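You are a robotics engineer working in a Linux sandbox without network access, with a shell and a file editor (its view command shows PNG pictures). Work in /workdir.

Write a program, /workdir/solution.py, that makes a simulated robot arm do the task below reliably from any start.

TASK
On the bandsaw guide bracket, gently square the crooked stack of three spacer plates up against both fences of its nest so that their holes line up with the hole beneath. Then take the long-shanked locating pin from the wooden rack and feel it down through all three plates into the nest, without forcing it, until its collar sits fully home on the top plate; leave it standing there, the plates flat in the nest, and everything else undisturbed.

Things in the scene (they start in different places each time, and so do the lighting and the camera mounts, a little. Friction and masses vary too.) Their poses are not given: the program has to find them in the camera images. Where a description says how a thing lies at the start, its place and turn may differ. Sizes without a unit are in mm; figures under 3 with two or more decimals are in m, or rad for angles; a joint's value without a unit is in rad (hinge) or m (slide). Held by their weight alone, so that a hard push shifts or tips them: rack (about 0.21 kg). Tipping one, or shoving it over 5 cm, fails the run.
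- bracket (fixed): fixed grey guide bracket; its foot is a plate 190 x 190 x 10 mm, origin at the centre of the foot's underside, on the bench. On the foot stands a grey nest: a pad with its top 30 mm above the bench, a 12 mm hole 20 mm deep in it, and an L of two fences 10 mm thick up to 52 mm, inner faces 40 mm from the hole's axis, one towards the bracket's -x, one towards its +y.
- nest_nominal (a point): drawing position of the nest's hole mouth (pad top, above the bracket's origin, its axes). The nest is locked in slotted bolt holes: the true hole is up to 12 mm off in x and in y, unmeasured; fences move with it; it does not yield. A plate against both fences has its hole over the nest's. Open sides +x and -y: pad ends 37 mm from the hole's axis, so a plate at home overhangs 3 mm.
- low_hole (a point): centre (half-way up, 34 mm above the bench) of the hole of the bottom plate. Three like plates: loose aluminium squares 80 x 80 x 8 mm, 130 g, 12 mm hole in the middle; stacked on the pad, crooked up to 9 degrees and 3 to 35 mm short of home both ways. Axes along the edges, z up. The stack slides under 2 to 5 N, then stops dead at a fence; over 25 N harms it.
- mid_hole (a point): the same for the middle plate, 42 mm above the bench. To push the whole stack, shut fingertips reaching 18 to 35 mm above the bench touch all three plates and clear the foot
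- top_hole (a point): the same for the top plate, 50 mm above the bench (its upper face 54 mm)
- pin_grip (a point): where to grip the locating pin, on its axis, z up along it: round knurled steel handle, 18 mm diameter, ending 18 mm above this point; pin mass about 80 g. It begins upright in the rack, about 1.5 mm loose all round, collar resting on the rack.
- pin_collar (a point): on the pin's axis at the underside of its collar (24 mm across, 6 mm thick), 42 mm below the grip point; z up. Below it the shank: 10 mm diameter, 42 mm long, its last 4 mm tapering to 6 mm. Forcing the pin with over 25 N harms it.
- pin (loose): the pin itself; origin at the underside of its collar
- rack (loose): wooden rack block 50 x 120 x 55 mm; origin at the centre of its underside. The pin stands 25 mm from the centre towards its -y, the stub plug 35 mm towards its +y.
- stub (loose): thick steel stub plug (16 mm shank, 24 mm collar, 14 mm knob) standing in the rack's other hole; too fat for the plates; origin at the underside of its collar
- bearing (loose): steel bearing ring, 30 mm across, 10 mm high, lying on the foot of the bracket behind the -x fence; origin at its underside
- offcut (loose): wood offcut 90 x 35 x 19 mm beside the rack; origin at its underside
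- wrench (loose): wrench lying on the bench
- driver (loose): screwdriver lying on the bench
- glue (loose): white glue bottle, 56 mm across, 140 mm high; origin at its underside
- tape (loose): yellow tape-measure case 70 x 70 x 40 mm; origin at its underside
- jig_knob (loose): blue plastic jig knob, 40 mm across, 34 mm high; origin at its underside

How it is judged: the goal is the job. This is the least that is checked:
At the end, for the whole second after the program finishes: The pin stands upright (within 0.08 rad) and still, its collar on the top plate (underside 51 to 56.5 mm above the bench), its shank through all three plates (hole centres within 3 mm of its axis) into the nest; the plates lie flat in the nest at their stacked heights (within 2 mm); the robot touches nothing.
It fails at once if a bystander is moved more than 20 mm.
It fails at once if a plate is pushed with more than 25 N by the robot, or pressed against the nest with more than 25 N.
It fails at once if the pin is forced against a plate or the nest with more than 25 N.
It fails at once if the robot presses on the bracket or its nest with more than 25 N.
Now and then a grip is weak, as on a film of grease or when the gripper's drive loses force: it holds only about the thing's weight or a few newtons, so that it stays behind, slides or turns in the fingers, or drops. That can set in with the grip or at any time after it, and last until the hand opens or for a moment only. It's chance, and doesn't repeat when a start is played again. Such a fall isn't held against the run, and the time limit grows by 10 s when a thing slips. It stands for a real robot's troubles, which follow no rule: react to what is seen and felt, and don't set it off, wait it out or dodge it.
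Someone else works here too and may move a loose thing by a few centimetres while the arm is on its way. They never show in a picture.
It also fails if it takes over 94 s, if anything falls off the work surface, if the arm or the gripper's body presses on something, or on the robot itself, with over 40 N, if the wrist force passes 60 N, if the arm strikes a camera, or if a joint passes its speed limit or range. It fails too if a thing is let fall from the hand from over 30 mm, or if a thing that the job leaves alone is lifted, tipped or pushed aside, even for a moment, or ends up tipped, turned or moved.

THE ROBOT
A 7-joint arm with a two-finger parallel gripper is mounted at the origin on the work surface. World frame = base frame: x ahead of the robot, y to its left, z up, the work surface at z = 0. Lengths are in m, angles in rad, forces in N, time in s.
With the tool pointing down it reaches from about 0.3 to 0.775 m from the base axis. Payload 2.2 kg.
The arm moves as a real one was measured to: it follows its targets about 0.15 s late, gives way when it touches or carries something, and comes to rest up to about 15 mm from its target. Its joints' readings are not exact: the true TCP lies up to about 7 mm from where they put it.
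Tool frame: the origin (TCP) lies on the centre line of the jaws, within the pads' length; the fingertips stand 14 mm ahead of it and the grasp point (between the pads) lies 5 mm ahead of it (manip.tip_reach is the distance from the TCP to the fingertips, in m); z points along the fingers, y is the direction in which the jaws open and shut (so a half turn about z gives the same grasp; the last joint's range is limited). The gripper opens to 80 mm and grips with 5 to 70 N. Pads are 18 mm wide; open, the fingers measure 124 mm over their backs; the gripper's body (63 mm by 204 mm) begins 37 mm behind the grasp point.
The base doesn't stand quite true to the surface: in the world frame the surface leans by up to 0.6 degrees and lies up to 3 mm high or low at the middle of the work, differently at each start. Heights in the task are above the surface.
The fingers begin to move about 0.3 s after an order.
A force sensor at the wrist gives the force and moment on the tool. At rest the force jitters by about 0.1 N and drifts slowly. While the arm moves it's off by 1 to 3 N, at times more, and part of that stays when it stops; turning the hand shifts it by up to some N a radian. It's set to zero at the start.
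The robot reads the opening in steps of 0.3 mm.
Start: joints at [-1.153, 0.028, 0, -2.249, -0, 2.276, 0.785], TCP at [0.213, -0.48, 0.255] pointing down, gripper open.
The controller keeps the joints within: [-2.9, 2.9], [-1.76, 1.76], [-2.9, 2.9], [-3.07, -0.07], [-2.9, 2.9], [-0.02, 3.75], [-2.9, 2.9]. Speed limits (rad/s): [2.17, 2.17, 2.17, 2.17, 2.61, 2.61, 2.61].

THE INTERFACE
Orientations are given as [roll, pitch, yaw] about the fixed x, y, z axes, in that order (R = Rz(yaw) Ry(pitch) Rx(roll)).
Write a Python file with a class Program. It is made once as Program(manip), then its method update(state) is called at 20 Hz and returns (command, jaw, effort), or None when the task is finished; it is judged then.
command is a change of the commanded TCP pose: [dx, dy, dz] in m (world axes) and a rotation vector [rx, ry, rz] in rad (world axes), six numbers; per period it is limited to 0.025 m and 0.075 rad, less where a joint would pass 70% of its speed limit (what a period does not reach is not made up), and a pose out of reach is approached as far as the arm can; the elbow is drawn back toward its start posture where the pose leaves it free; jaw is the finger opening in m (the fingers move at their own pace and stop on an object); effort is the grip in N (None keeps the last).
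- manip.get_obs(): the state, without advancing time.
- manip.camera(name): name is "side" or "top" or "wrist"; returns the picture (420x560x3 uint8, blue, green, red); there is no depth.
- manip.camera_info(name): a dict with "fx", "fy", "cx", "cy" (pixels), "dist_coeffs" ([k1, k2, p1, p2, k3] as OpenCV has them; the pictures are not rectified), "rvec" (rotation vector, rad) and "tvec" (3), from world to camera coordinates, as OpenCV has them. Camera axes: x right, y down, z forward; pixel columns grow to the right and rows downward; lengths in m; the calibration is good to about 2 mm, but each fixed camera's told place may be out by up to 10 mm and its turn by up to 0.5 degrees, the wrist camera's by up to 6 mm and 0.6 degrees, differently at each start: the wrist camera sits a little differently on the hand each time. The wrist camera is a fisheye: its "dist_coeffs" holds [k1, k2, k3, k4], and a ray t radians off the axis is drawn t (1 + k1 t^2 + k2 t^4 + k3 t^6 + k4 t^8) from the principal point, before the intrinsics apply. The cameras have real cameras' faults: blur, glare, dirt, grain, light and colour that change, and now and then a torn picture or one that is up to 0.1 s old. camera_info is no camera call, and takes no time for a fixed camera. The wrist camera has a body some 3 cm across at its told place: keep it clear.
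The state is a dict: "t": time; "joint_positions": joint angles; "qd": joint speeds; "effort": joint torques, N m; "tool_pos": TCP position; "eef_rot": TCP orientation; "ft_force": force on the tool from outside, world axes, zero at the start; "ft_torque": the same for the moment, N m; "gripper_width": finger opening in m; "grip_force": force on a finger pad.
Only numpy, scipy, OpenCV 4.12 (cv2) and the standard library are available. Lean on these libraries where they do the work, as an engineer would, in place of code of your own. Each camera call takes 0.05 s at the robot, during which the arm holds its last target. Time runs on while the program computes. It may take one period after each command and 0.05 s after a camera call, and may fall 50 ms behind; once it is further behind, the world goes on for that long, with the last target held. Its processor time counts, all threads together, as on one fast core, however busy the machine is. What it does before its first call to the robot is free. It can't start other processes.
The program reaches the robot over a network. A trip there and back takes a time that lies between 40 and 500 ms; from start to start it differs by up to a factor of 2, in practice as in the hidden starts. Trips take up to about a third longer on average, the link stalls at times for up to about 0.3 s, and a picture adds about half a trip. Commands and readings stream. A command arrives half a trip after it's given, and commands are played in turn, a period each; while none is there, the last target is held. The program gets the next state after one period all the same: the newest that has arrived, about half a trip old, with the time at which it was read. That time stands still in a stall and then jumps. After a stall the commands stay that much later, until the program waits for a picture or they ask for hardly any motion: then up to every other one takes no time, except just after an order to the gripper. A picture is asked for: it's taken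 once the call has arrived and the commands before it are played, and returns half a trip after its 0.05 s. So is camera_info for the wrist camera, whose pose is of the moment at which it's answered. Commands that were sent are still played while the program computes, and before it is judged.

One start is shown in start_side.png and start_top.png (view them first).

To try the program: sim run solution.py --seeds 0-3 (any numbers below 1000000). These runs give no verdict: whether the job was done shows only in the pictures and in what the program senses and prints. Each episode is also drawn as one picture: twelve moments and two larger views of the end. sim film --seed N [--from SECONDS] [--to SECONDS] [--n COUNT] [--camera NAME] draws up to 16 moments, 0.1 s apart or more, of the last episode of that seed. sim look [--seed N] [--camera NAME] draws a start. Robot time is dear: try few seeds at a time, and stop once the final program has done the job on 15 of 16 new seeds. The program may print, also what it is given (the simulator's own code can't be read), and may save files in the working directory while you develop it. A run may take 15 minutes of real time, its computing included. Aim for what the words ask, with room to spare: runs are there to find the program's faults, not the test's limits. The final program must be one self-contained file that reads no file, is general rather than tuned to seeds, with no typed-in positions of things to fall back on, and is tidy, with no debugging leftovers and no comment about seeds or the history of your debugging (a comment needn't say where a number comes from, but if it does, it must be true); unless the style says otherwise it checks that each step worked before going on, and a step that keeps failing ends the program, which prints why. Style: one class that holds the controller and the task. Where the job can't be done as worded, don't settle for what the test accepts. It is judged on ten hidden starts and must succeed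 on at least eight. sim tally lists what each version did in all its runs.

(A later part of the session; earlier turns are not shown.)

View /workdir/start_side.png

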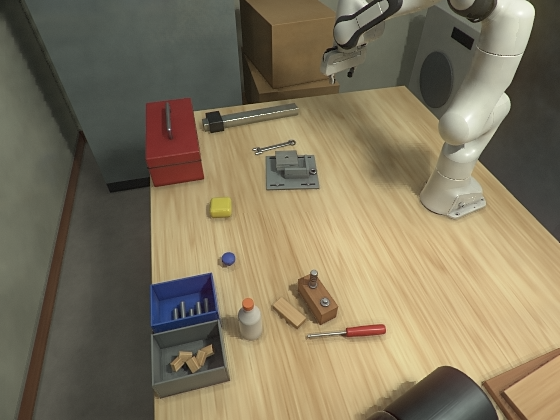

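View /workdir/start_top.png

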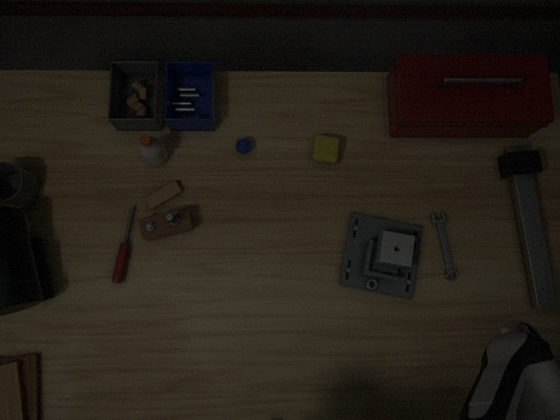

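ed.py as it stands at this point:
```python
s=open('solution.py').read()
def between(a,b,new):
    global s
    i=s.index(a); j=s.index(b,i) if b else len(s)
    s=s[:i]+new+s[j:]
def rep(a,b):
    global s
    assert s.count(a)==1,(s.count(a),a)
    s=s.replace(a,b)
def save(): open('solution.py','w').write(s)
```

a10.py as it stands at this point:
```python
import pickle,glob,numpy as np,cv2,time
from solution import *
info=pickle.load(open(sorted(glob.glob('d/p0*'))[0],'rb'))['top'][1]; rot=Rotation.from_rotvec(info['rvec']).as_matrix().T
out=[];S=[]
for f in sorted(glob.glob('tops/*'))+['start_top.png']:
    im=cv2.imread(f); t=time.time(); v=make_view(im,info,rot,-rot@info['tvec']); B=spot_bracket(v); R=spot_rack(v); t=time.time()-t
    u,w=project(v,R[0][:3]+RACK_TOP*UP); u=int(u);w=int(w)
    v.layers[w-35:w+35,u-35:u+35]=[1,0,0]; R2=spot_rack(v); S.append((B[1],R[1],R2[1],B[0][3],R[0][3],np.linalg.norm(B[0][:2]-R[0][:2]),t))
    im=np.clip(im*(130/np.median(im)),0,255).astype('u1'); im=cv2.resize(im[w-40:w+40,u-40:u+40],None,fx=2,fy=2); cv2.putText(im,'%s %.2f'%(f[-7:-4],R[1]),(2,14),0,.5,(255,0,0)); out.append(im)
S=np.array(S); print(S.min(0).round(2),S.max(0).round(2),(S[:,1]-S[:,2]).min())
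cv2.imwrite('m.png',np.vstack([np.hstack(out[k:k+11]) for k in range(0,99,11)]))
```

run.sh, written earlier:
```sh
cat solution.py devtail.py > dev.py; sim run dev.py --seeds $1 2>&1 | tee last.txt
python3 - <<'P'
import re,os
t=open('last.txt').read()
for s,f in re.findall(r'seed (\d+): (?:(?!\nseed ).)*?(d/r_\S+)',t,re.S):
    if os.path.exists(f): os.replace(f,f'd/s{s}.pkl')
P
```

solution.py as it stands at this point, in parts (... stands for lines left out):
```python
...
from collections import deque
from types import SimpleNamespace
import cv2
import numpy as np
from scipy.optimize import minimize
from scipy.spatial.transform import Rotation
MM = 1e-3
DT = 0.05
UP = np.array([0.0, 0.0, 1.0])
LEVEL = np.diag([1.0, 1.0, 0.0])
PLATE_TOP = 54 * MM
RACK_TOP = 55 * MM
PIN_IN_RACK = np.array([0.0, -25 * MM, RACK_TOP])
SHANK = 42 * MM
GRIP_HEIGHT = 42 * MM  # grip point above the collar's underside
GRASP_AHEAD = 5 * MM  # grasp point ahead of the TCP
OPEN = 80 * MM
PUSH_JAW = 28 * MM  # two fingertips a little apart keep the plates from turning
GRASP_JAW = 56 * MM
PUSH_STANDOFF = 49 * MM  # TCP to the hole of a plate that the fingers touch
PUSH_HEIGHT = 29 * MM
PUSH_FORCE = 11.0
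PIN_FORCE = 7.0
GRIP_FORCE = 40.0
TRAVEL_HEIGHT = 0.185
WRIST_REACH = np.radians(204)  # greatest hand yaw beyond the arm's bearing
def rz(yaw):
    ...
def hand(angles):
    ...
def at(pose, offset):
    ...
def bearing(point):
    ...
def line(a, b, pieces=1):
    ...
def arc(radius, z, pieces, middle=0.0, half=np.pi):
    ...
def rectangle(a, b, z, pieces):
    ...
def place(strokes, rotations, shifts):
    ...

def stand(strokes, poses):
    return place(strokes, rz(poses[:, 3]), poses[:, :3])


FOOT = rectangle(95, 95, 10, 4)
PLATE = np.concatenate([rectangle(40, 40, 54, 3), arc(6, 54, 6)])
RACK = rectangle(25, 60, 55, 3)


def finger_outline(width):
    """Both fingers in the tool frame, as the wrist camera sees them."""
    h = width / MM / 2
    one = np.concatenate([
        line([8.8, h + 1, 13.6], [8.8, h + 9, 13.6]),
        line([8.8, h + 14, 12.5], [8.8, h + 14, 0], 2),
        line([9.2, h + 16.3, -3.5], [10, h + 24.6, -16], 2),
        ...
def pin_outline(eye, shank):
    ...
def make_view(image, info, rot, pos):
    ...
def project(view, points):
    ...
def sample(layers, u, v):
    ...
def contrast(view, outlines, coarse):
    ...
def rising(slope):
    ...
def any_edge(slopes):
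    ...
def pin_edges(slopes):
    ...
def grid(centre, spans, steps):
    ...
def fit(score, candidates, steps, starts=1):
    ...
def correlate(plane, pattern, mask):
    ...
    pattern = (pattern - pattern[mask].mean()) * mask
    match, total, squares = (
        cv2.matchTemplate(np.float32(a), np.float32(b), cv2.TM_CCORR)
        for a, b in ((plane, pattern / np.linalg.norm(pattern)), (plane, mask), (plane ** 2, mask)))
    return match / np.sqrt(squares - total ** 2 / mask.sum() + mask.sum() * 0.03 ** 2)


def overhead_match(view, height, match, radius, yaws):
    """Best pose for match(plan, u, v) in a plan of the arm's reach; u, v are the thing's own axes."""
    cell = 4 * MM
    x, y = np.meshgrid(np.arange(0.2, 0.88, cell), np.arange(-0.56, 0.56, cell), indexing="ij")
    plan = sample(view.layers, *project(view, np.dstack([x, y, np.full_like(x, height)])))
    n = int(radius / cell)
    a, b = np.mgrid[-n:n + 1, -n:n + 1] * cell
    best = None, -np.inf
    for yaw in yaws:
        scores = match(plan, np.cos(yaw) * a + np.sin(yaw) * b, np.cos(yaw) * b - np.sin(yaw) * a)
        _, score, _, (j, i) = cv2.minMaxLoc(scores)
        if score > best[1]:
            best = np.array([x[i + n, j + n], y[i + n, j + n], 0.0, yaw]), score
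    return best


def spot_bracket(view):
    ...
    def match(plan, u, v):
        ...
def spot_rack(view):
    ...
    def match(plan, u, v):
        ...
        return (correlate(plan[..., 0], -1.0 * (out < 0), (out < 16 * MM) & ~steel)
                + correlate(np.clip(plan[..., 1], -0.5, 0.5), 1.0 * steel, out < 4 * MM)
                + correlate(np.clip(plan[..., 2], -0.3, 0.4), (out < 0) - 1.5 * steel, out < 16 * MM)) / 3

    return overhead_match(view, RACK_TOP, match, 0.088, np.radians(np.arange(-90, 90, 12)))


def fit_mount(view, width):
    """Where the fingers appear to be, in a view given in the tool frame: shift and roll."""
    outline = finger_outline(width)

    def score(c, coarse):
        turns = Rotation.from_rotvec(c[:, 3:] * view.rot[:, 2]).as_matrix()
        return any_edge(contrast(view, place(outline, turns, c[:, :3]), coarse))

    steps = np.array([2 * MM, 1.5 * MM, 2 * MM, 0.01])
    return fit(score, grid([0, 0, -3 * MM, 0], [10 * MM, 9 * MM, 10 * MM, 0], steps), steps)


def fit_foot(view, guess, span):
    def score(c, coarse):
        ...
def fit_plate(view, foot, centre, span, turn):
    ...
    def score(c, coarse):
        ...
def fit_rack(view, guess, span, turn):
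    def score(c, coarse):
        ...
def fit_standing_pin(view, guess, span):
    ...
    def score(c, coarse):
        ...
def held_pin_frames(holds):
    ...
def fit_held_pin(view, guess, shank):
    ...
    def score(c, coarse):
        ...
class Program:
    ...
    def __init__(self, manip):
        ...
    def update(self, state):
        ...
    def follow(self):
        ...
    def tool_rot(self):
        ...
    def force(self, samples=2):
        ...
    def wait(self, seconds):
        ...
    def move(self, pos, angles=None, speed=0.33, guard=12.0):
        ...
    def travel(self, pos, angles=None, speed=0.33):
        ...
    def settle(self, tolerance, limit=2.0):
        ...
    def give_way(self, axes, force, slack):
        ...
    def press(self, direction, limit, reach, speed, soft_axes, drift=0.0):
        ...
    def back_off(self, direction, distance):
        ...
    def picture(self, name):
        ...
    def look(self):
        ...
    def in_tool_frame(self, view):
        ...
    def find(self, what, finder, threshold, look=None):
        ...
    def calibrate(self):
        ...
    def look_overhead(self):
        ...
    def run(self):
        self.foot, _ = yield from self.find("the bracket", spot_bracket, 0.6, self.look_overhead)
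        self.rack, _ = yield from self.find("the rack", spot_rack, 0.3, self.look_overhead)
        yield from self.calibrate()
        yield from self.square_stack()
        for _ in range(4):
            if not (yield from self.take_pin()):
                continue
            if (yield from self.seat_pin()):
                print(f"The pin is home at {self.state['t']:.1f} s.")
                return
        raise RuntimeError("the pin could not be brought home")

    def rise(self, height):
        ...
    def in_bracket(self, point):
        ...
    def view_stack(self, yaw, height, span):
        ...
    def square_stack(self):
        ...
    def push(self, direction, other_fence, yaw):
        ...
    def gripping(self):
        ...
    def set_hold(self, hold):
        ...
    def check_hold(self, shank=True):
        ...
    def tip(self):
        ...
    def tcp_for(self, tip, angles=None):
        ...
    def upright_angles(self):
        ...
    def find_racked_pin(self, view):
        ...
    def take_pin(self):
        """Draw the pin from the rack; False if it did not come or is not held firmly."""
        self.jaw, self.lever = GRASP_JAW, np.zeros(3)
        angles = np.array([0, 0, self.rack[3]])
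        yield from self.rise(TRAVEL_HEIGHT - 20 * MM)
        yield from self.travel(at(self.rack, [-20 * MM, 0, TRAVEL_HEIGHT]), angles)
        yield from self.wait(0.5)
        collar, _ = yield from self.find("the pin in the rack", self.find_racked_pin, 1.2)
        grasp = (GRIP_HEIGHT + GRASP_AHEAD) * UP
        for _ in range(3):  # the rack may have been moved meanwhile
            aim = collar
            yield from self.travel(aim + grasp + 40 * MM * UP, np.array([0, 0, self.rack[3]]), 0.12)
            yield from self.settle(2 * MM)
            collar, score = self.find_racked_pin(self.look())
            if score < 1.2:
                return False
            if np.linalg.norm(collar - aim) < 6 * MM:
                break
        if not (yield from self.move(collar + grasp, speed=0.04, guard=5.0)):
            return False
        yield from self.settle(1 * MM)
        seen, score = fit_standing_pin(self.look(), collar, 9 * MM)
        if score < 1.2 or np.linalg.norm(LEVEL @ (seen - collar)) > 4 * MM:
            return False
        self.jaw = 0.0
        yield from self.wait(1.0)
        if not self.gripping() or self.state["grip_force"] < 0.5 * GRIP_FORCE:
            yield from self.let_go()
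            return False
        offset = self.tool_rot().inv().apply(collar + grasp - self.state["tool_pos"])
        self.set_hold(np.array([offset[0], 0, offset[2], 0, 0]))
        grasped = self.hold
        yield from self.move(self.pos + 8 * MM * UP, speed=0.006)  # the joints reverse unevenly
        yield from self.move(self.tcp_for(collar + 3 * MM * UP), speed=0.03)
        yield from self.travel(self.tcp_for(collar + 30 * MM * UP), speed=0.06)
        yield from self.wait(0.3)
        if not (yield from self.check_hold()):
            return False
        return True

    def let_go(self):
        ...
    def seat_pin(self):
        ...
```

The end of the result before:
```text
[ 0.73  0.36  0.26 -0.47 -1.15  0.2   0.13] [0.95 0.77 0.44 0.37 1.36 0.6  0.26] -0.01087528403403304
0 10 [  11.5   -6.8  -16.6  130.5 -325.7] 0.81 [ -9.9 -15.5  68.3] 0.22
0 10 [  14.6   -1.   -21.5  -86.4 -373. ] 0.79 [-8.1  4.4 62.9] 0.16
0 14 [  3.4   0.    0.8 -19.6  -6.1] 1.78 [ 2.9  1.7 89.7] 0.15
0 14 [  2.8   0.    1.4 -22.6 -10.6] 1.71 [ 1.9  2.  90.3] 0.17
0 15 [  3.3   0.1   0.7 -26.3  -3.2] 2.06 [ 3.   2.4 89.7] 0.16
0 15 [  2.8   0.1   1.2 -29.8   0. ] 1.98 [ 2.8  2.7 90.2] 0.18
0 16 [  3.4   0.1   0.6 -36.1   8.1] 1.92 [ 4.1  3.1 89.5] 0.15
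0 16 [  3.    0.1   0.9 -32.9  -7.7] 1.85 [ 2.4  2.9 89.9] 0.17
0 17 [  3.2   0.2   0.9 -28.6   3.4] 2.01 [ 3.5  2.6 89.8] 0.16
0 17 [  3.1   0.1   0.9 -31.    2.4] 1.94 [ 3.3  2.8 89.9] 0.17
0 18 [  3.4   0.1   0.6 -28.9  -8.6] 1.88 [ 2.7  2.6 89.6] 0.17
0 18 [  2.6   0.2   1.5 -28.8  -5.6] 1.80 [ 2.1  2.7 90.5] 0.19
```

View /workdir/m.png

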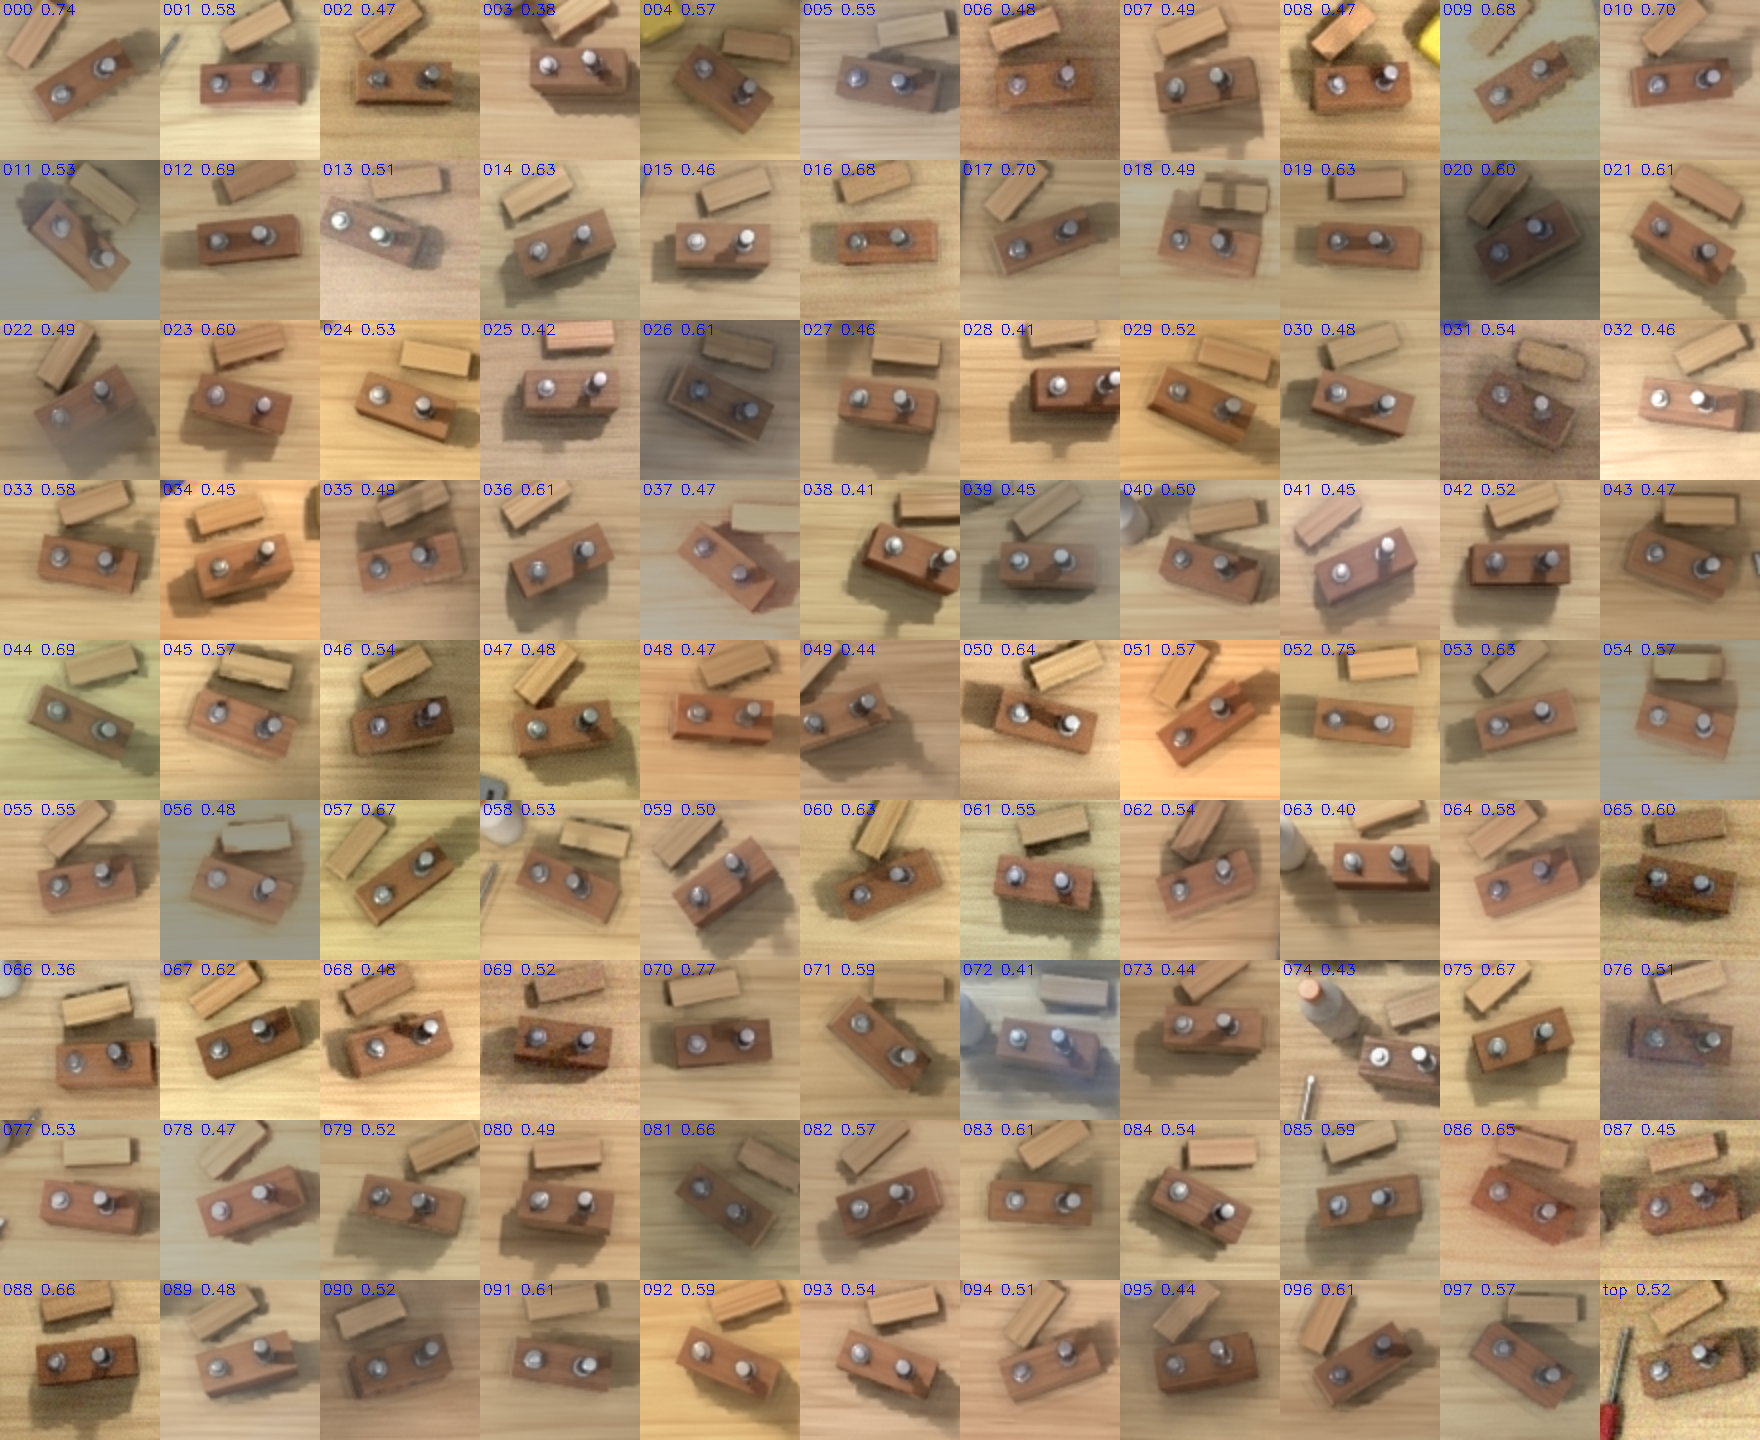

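```bash
cd /workdir; python3 - <<'E'
from ed import *
between('def overhead_match','def fit_mount','''def plan(view, height):
    """The overhead picture's layers on a level grid over the arm's reach."""
    return sample(view.layers, *project(view, PLAN + height * UP))


def best_match(match, radius, yaws):
    """The pose with the highest match(u, v), where u, v are the thing's own axes around it."""
    n = int(radius / PLAN_CELL)
    a, b = np.mgrid[-n:n + 1, -n:n + 1] * PLAN_CELL
    best = None, -np.inf
    for yaw in yaws:
        scores = match(np.cos(yaw) * a + np.sin(yaw) * b, np.cos(yaw) * b - np.sin(yaw) * a)
        _, score, _, (j, i) = cv2.minMaxLoc(scores)
        if score > best[1]:
            best = np.r_[PLAN[i + n, j + n], yaw], score
    return best


def spot_bracket(view):
    """A grey square; its +x is taken to be the side that faces most nearly ahead."""
    grey = np.clip(plan(view, 10 * MM)[..., 1], -0.1, 0.5)

    def match(u, v):
        out = np.maximum(abs(u), abs(v)) - 95 * MM
        return correlate(grey, 1.0 * (out < 0), out < 25 * MM)

    return best_match(match, 0.16, np.radians(np.arange(-45, 45, 6)))


def spot_rack(view):
    """A dark, reddish block with two steel heads above it."""
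    def heads(height):
        steel = plan(view, height) @ np.float32([0, 1, -1])
        spots = cv2.GaussianBlur(steel, (0, 0), 1.3) - cv2.GaussianBlur(steel, (0, 0), 3.5)
        return np.clip(spots, -0.05, 0.15)

    def under(spots, mask):
        return cv2.matchTemplate(spots, np.float32(mask / mask.sum()), cv2.TM_CCORR)

    brown = np.clip(plan(view, RACK_TOP) @ np.float32([-0.4, 0, 1]) + 0.4, -0.1, 0.5)
    stub, pin = heads(65 * MM), heads(90 * MM)

    def match(u, v):
        out = np.maximum(abs(u) - 25 * MM, abs(v) - 60 * MM)
        to_stub, to_pin = np.hypot(u, v - 35 * MM), np.hypot(u, v + 25 * MM)
        wood = correlate(brown, 1.0 * (out < 0), (out < 18 * MM) & (np.minimum(to_stub, to_pin) > 16 * MM))
        return 0.5 * wood + 4 * np.minimum(under(stub, to_stub < 5 * MM), under(pin, to_pin < 5 * MM))

    rack, score = best_match(match, 0.09, np.radians(np.arange(-180, 180, 10)))
    rack[3] = (rack[3] + np.pi / 2) % np.pi - np.pi / 2
    return rack, score


''')
rep('RACK = rectangle(25, 60, 55, 3)\n','''RACK = rectangle(25, 60, 55, 3)
PLAN_CELL = 4 * MM
PLAN = np.moveaxis(np.mgrid[0.2:0.88:PLAN_CELL, -0.56:0.56:PLAN_CELL, 0:1], 0, -1)[:, :, 0]
''')
save()
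E
python3 a10.py
```

View /workdir/m.png

```text
[ 0.73  0.79  0.58 -0.47 -1.05  0.2   0.16] [0.95 1.02 0.86 0.37 1.22 0.65 0.19] 0.004765438623034468
```

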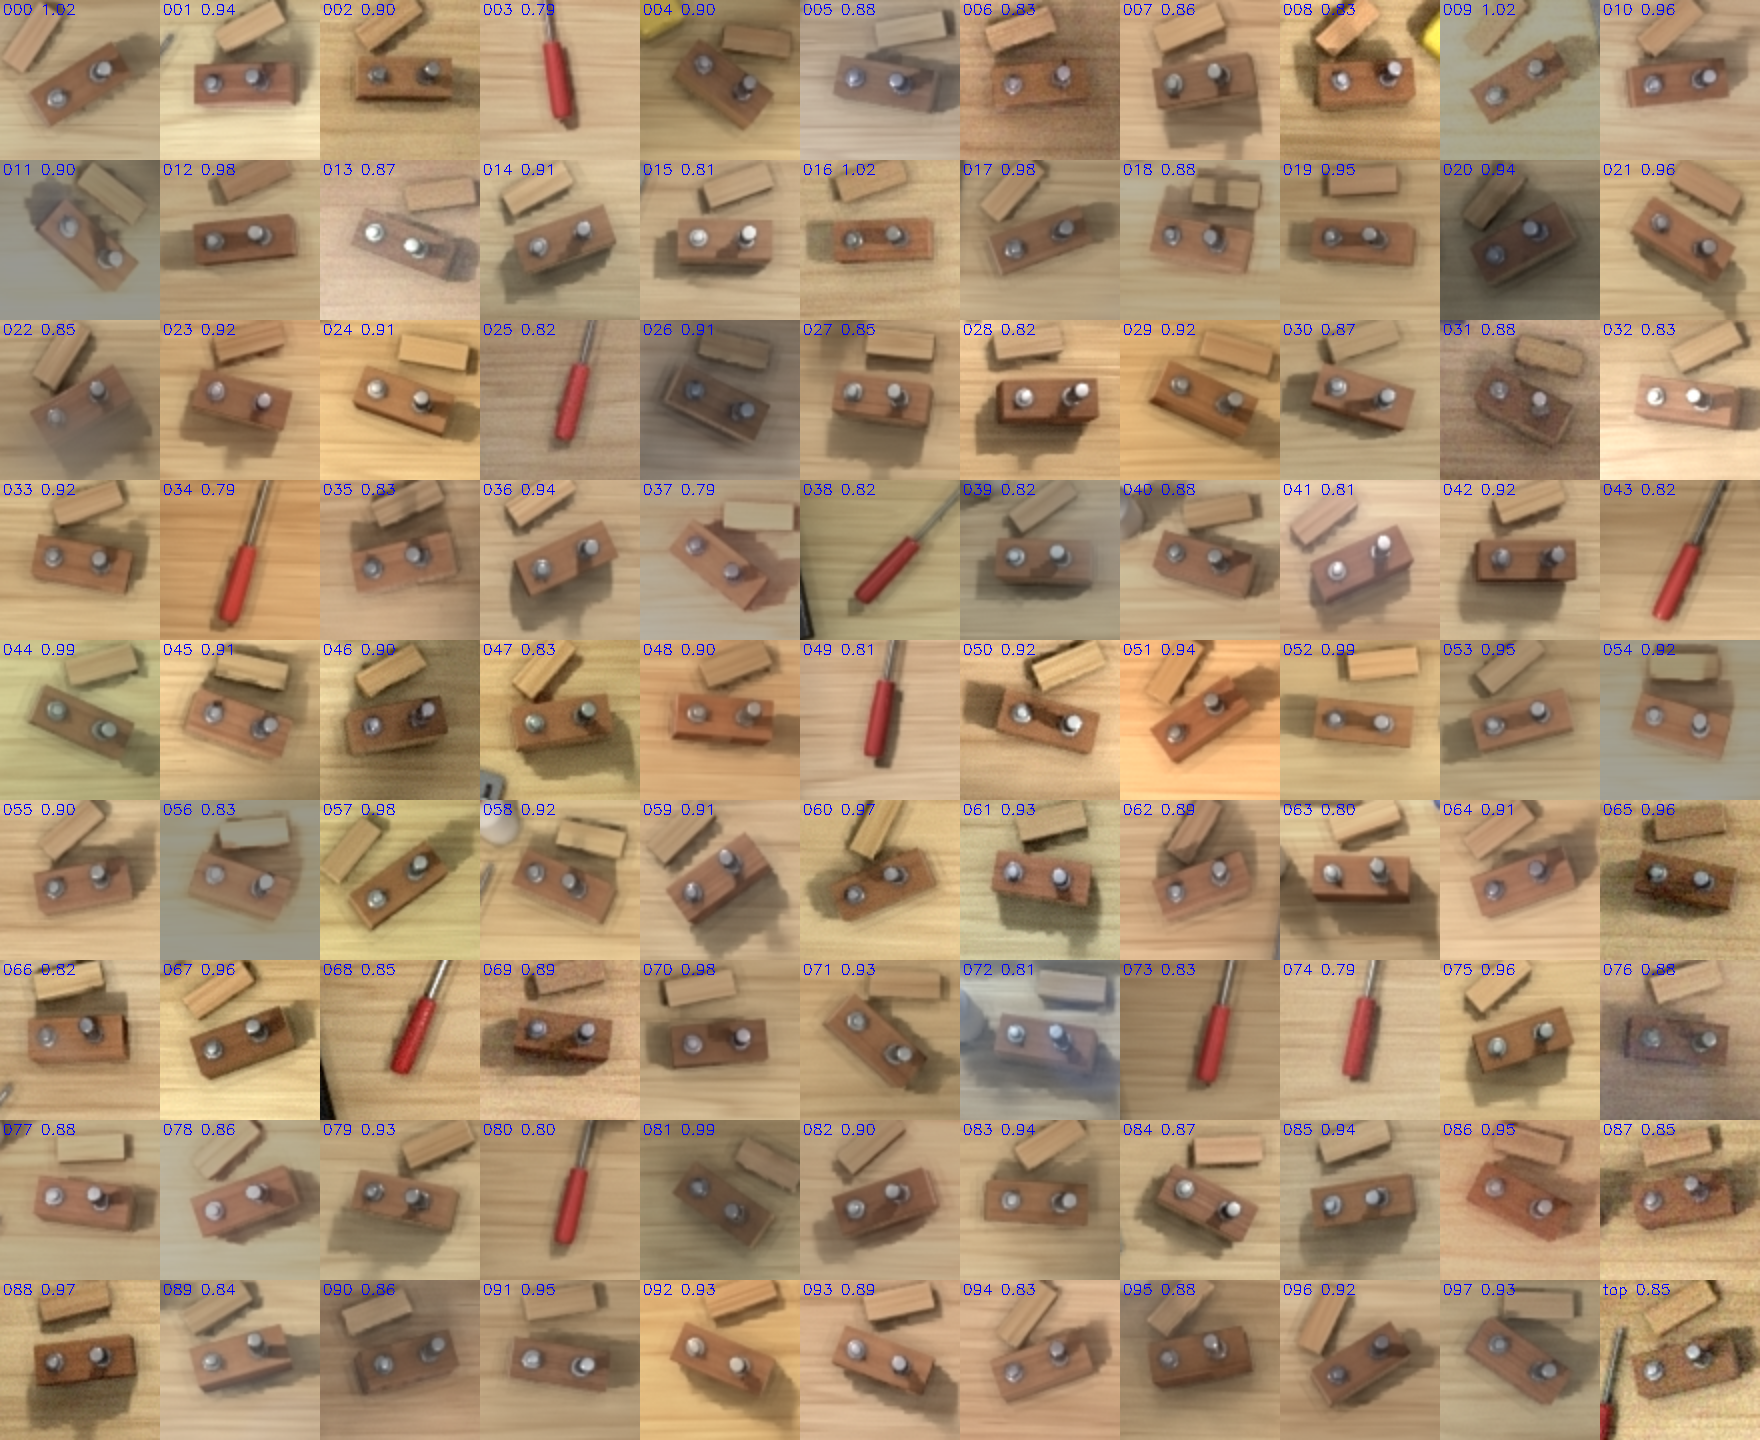

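```bash
cd /workdir; python3 - <<'E'
from ed import *
rep('''        steel = plan(view, height) @ np.float32([0, 1, -1])
        spots = cv2.GaussianBlur(steel, (0, 0), 1.3) - cv2.GaussianBlur(steel, (0, 0), 3.5)
        return np.clip(spots, -0.05, 0.15)
''','''        steel = cv2.GaussianBlur(plan(view, height) @ np.float32([0, 1, -1]), (0, 0), 1.0)
        ring = cv2.circle(np.zeros((15, 15), np.uint8), (7, 7), 7, 1)
        return np.clip(steel - cv2.dilate(steel, ring), -0.05, 0.15)
''')
save()
E
python3 a10.py
```

View /workdir/m.png

```text
[ 0.73  0.68  0.12 -0.47 -0.7   0.2   0.15] [0.95 1.02 0.5  0.37 0.7  0.56 0.3 ] 0.3279956376836066
```

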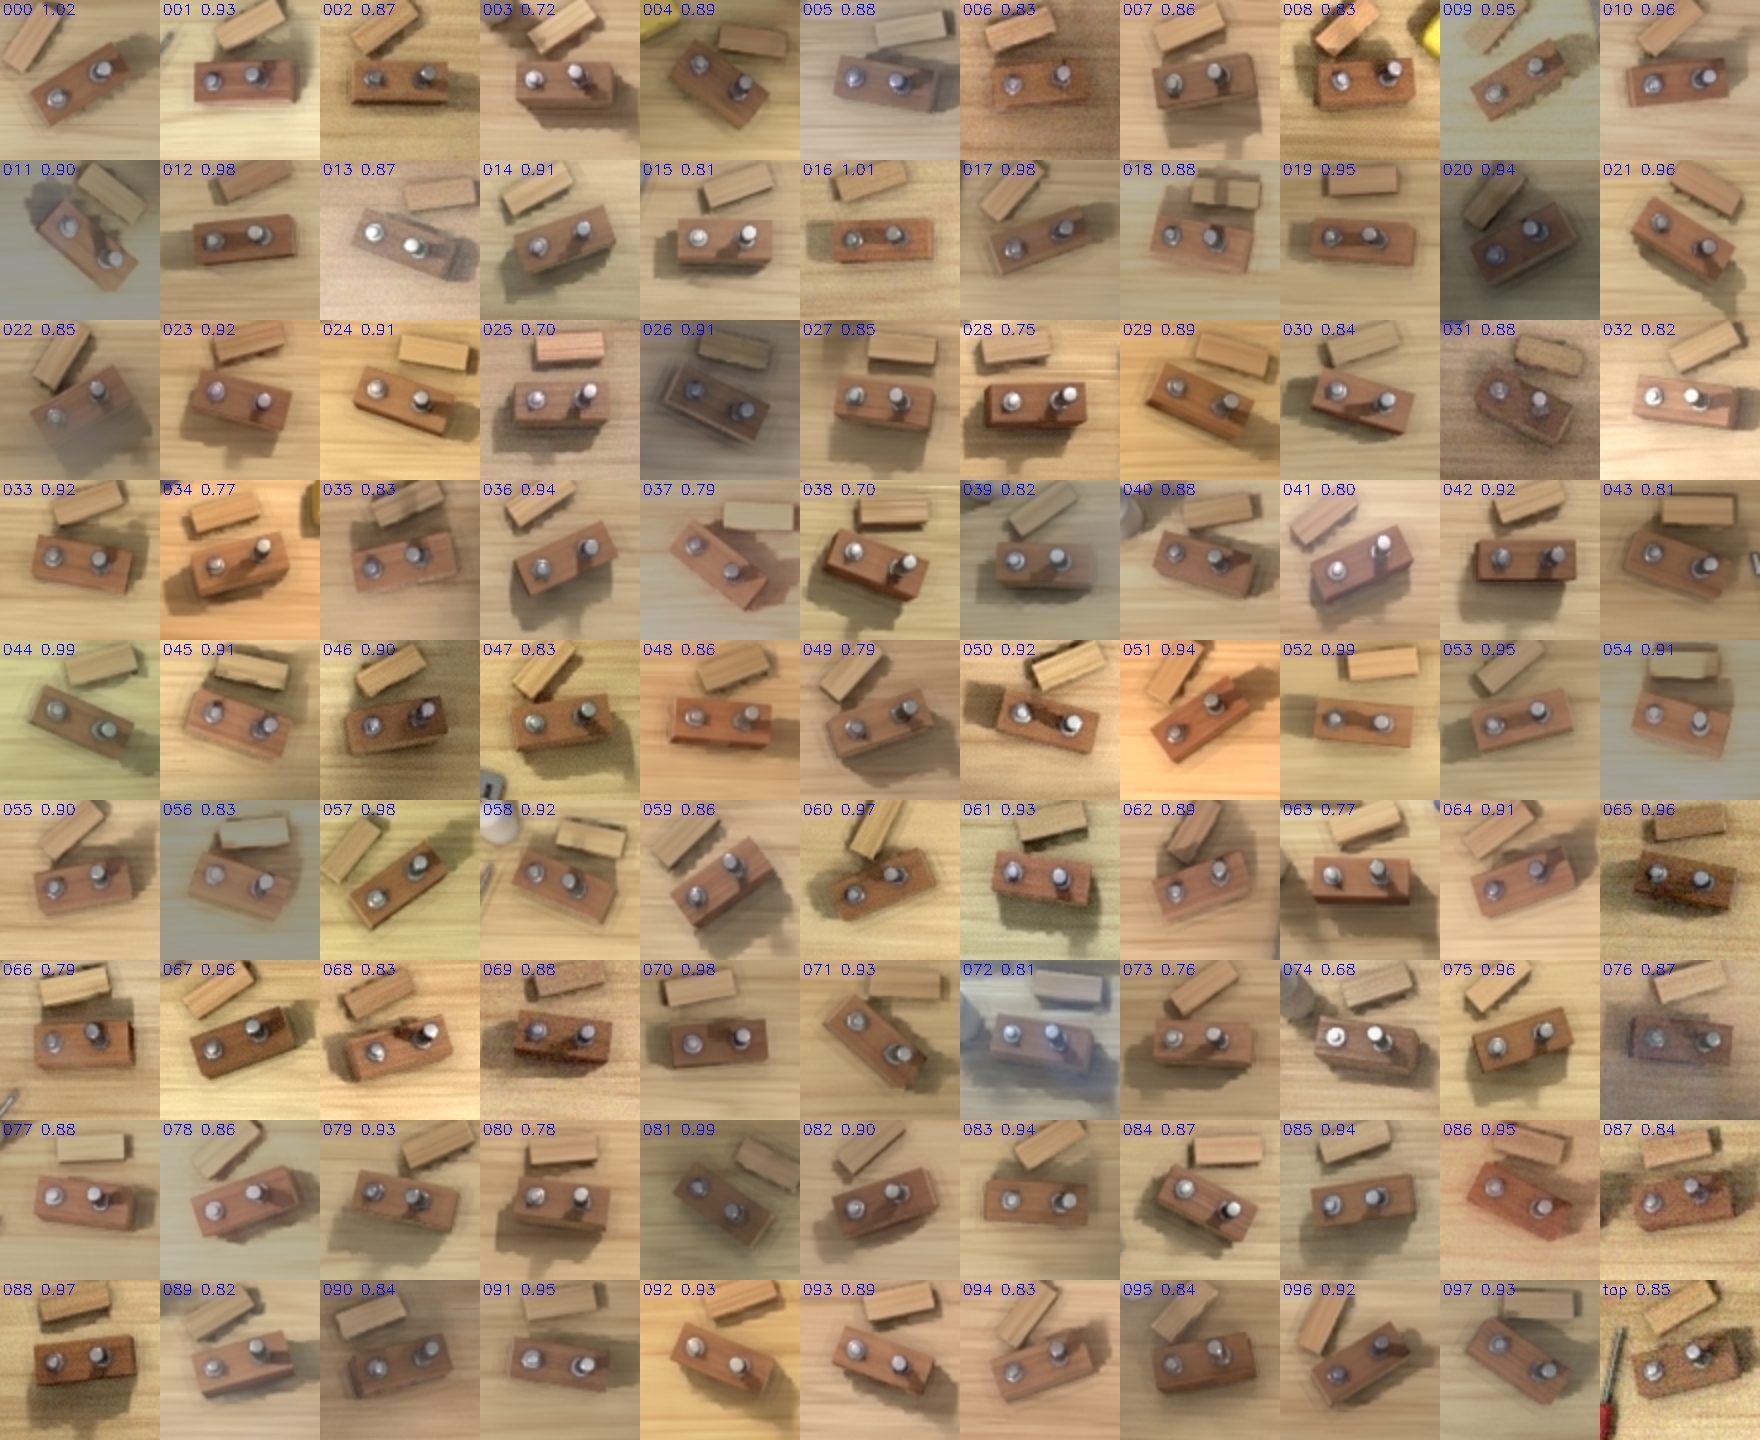

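```bash
cd /workdir; python3 - <<'E'
from ed import *
rep("spot_rack, 0.3,","spot_rack, 0.45,")
rep("collar + 30 * MM * UP","collar + 45 * MM * UP")
save()
E
bash run.sh 2-5
```

```text
seed 2: ran (54.82 s, 1.68 s of it while the program computed)
  peaks (forces smoothed over 0.04 s; joint_speed as a share of its limit): {'wrist_N': 10.75, 'joint_speed': 0.46}
  printed:
    d/r_072304.pkl13085
        0.2 spot_bracket #0 [ 580.   164.     0.  -366.5] 0.94
        0.4 spot_rack #1 [ 572. -152.    0.    0.] 0.90
        0.9 fit_mount #2 [-4.4  0.6 -2.9  7.4] 2.07
        5.1 fit_foot #3 [ 574.7  155.5   -4.1 -312.3] 1.67
        5.4 fit_plate #4 [ 595.3  130.3   -1.8 -290.8] 1.71
       16.8 fit_foot #5 [ 572.9  159.4   -3.  -316.5] 1.65
       16.9 fit_plate #6 [ 571.5  143.1   -1.3 -316.2] 1.70
       24.7 fit_foot #7 [ 573.7  157.2   -2.1 -314.3] 1.66
       24.9 fit_plate #8 [ 576.8  157.8   -2.2 -312.7] 1.56
       27.4 fit_rack #9 [ 571.1 -162.4   -1.2   25.3] 1.23
       27.4 fit_standing_pin #9 [ 569.2 -187.    52.7] 1.52
       27.4 fit_standing_pin #9 [ 573.4 -128.5   53.2] 0.92
       29.9 fit_rack #10 [ 567.7 -160.4   -3.2   18.7] 1.14
       29.9 fit_standing_pin #10 [ 567.5 -184.8   51.5] 1.72
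       29.9 fit_standing_pin #10 [ 566.2 -131.7   51.8] 0.71
       32.2 fit_standing_pin #11 [ 568.2 -183.8   51.7] 1.80
       38.1 fit_held_pin #12 [-0.2 -0.1  0.  -5.9 -2.1] 1.93
       41.5 fit_held_pin #13 [ -0.6  -0.    0.3 -15.   -5.6] 1.62
       41.9 fit_plate #14 [ 577.2  156.1   -1.7 -331.2] 1.51
       50.8 fit_held_pin #15 [ -0.6   0.3   0.8 -35.4   1. ] 1.41
    insert True 50.7667 [  0.4  -1.  -42.3]
       53.4 fit_standing_pin #16 [577.  158.3  53.9] 1.07
    The pin is home at 53.4 s.
seed 3: ran (57.21 s, 2.18 s of it while the program computed)
  peaks (forces smoothed over 0.04 s; joint_speed as a share of its limit): {'wrist_N': 10.27, 'joint_speed': 0.61}
  printed:
    d/r_072303.pkl84911
        0.2 spot_bracket #0 [ 392.  -196.     0.    52.4] 0.95
        0.4 spot_rack #1 [612. 196.   0.   0.] 0.72
        0.8 fit_mount #2 [ 0.8  0.  -5.7 -6.4] 2.08
        3.0 fit_foot #3 [ 389.7 -190.8   -9.7   72.6] 1.67
        3.2 fit_plate #4 [ 404.3 -209.7   -7.3   16.4] 2.21
       14.0 fit_foot #5 [ 389.6 -194.6   -9.6   70. ] 1.60
       14.1 fit_plate #6 [ 381.5 -210.4   -8.1   62.7] 1.94
       22.2 fit_foot #7 [ 390.4 -194.8   -9.5   68.5] 1.60
       22.3 fit_plate #8 [ 381.  -197.4   -8.3   65. ] 1.91
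       25.5 fit_rack #9 [613.1 195.4  -0.6  21.2] 1.25
       25.5 fit_standing_pin #9 [612.8 171.4  54.3] 1.59
       25.5 fit_standing_pin #9 [613.3 231.5  54.3] 1.16
       26.9 fit_rack #10 [615.2 193.9  -0.6  20.9] 1.18
       26.9 fit_standing_pin #10 [613.1 170.6  53.6] 1.67
       26.9 fit_standing_pin #10 [607.7 225.   55. ] 0.78
       28.9 fit_standing_pin #11 [612.4 171.5  52.7] 1.75
       32.3 fit_rack #12 [612.9 194.7  -1.3   1.9] 1.31
       32.3 fit_standing_pin #12 [611.6 170.   53.3] 1.60
       32.3 fit_standing_pin #12 [613.  229.9  53.7] 1.11
       34.2 fit_rack #13 [615.6 193.7  -0.4   0.1] 1.15
       34.2 fit_standing_pin #13 [613.2 170.   53.7] 1.67
       34.2 fit_standing_pin #13 [611.1 221.1  54.7] 0.72
       36.2 fit_standing_pin #14 [612.5 170.7  52.8] 1.81
       42.0 fit_held_pin #15 [-1.2  0.1  0.8 -3.5 -0.4] 1.92
       45.9 fit_held_pin #16 [-1.6  0.2  1.   0.5  3.7] 1.75
       46.2 fit_plate #17 [ 379.4 -197.    -8.9   67. ] 1.91
       53.2 fit_held_pin #18 [-1.1  0.4  0.9  1.2 20.1] 1.49
    insert True 53.225 [  2.5  -0.  -40.5]
       55.8 fit_standing_pin #19 [ 379.6 -196.8   46.5] 1.26
    The pin is home at 55.8 s.
seed 4: ran (56.33 s, 1.48 s of it while the program computed)
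  peaks (forces smoothed over 0.04 s; joint_speed as a share of its limit): {'wrist_N': 10.54, 'joint_speed': 0.45}
  printed:
    d/r_072304.pkl51608
        0.1 spot_bracket #0 [ 628.   188.     0.  -366.5] 0.94
        0.3 spot_rack #1 [ 636.  -208.     0.  -698.1] 0.90
        0.7 fit_mount #2 [ 0.9  0.2  1.5 -3.5] 2.39
        5.4 fit_foot #3 [ 639.9  174.6   -0.9 -327.2] 1.75
        5.6 fit_plate #4 [ 667.5  166.7    2.3 -256.9] 1.71
       16.9 fit_foot #5 [ 635.4  179.5   -0.5 -326.7] 1.70
       17.0 fit_plate #6 [ 638.3  184.3    1.2 -335.3] 1.74
       24.3 fit_foot #7 [ 636.1  178.2    0.2 -325.9] 1.70
       24.5 fit_plate #8 [ 640.6  188.     1.5 -333.2] 1.78
       27.5 fit_rack #9 [ 642.5 -219.5    3.4 -640.8] 1.64
       27.5 fit_standing_pin #9 [ 626.4 -238.9   57.1] 1.86
       27.5 fit_standing_pin #9 [ 663.3 -191.5   58.4] 1.32
       30.7 fit_rack #10 [ 641.9 -218.5    3.1 -645.4] 1.53
       30.7 fit_standing_pin #10 [ 625.7 -236.5   57.1] 1.86
       30.7 fit_standing_pin #10 [ 662.3 -190.    57.1] 0.97
       33.0 fit_standing_pin #11 [ 625.9 -235.6   56.2] 2.11
       38.8 fit_held_pin #12 [-0.4  0.1  0.4 -3.1 -0.4] 2.14
       43.0 fit_held_pin #13 [-0.8  0.1  1.2 -1.4  0.9] 1.79
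       43.3 fit_plate #14 [ 641.8  187.9    1.3 -345.9] 1.75
       52.3 fit_held_pin #15 [-1.2  0.1  1.8 -1.4 -2.6] 1.68
    insert True 52.3167 [ -0.9   1.3 -44. ]
       54.9 fit_standing_pin #16 [641.  188.6  55.2] 1.19
    The pin is home at 54.9 s.
seed 5: ran (54.39 s, 2.02 s of it while the program computed)
  peaks (forces smoothed over 0.04 s; joint_speed as a share of its limit): {'wrist_N': 10.95, 'joint_speed': 0.58}
  printed:
    d/r_072304.pkl11425
        0.1 spot_bracket #0 [ 596.   -44.     0.  -157.1] 0.94
        0.4 spot_rack #1 [ 524.   216.     0.  -174.5] 0.89
        1.1 fit_mount #2 [ 3.8  1.4 -0.4  6.5] 2.14
        5.5 fit_foot #3 [ 601.3  -51.9   -6.1 -163.8] 1.56
        5.8 fit_plate #4 [ 639.6  -61.8   -3.7 -151.8] 2.20
       16.9 fit_foot #5 [ 599.6  -47.4   -5.3 -163.3] 1.71
       17.1 fit_plate #6 [ 612.1  -50.    -4.  -162.8] 2.08
       24.5 fit_foot #7 [ 600.4  -48.6   -5.3 -161.3] 1.72
       24.6 fit_plate #8 [ 612.1  -46.5   -4.3 -163.3] 2.02
       27.6 fit_rack #9 [ 528.3  213.2    0.7 -170.4] 1.46
       27.6 fit_standing_pin #9 [523.3 188.5  55.5] 1.67
       27.6 fit_standing_pin #9 [535.5 247.7  55.2] 1.38
       29.5 fit_rack #10 [ 528.2  213.1    0.1 -154.8] 1.29
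       29.5 fit_standing_pin #10 [522.1 188.9  54.8] 1.70
       29.5 fit_standing_pin #10 [531.5 246.2  55.7] 1.20
       33.1 fit_standing_pin #11 [519.3 189.8  51.9] 1.85
       38.9 fit_held_pin #12 [-2.1 -0.   0.9  2.6 -0.3] 1.86
       42.2 fit_held_pin #13 [-3.9  0.2  7.8 -4.  52.6] 1.68
       42.6 fit_plate #14 [ 613.1  -47.7   -3.5 -155.7] 2.10
       50.2 fit_held_pin #15 [ -4.    0.5   8.  -17.5  64.4] 1.62
    insert True 50.2 [  0.7  -1.6 -43.4]
       53.0 fit_standing_pin #16 [612.2 -47.5  51. ] 1.21
    The pin is home at 53.0 s.
seed 2 drawn, picture: /workdir/pics/film_10_2.png
seed 3 drawn, picture: /workdir/pics/film_10_3.png
seed 4 drawn, picture: /workdir/pics/film_10_4.png
seed 5 drawn, picture: /workdir/pics/film_10_5.png
4 run
```

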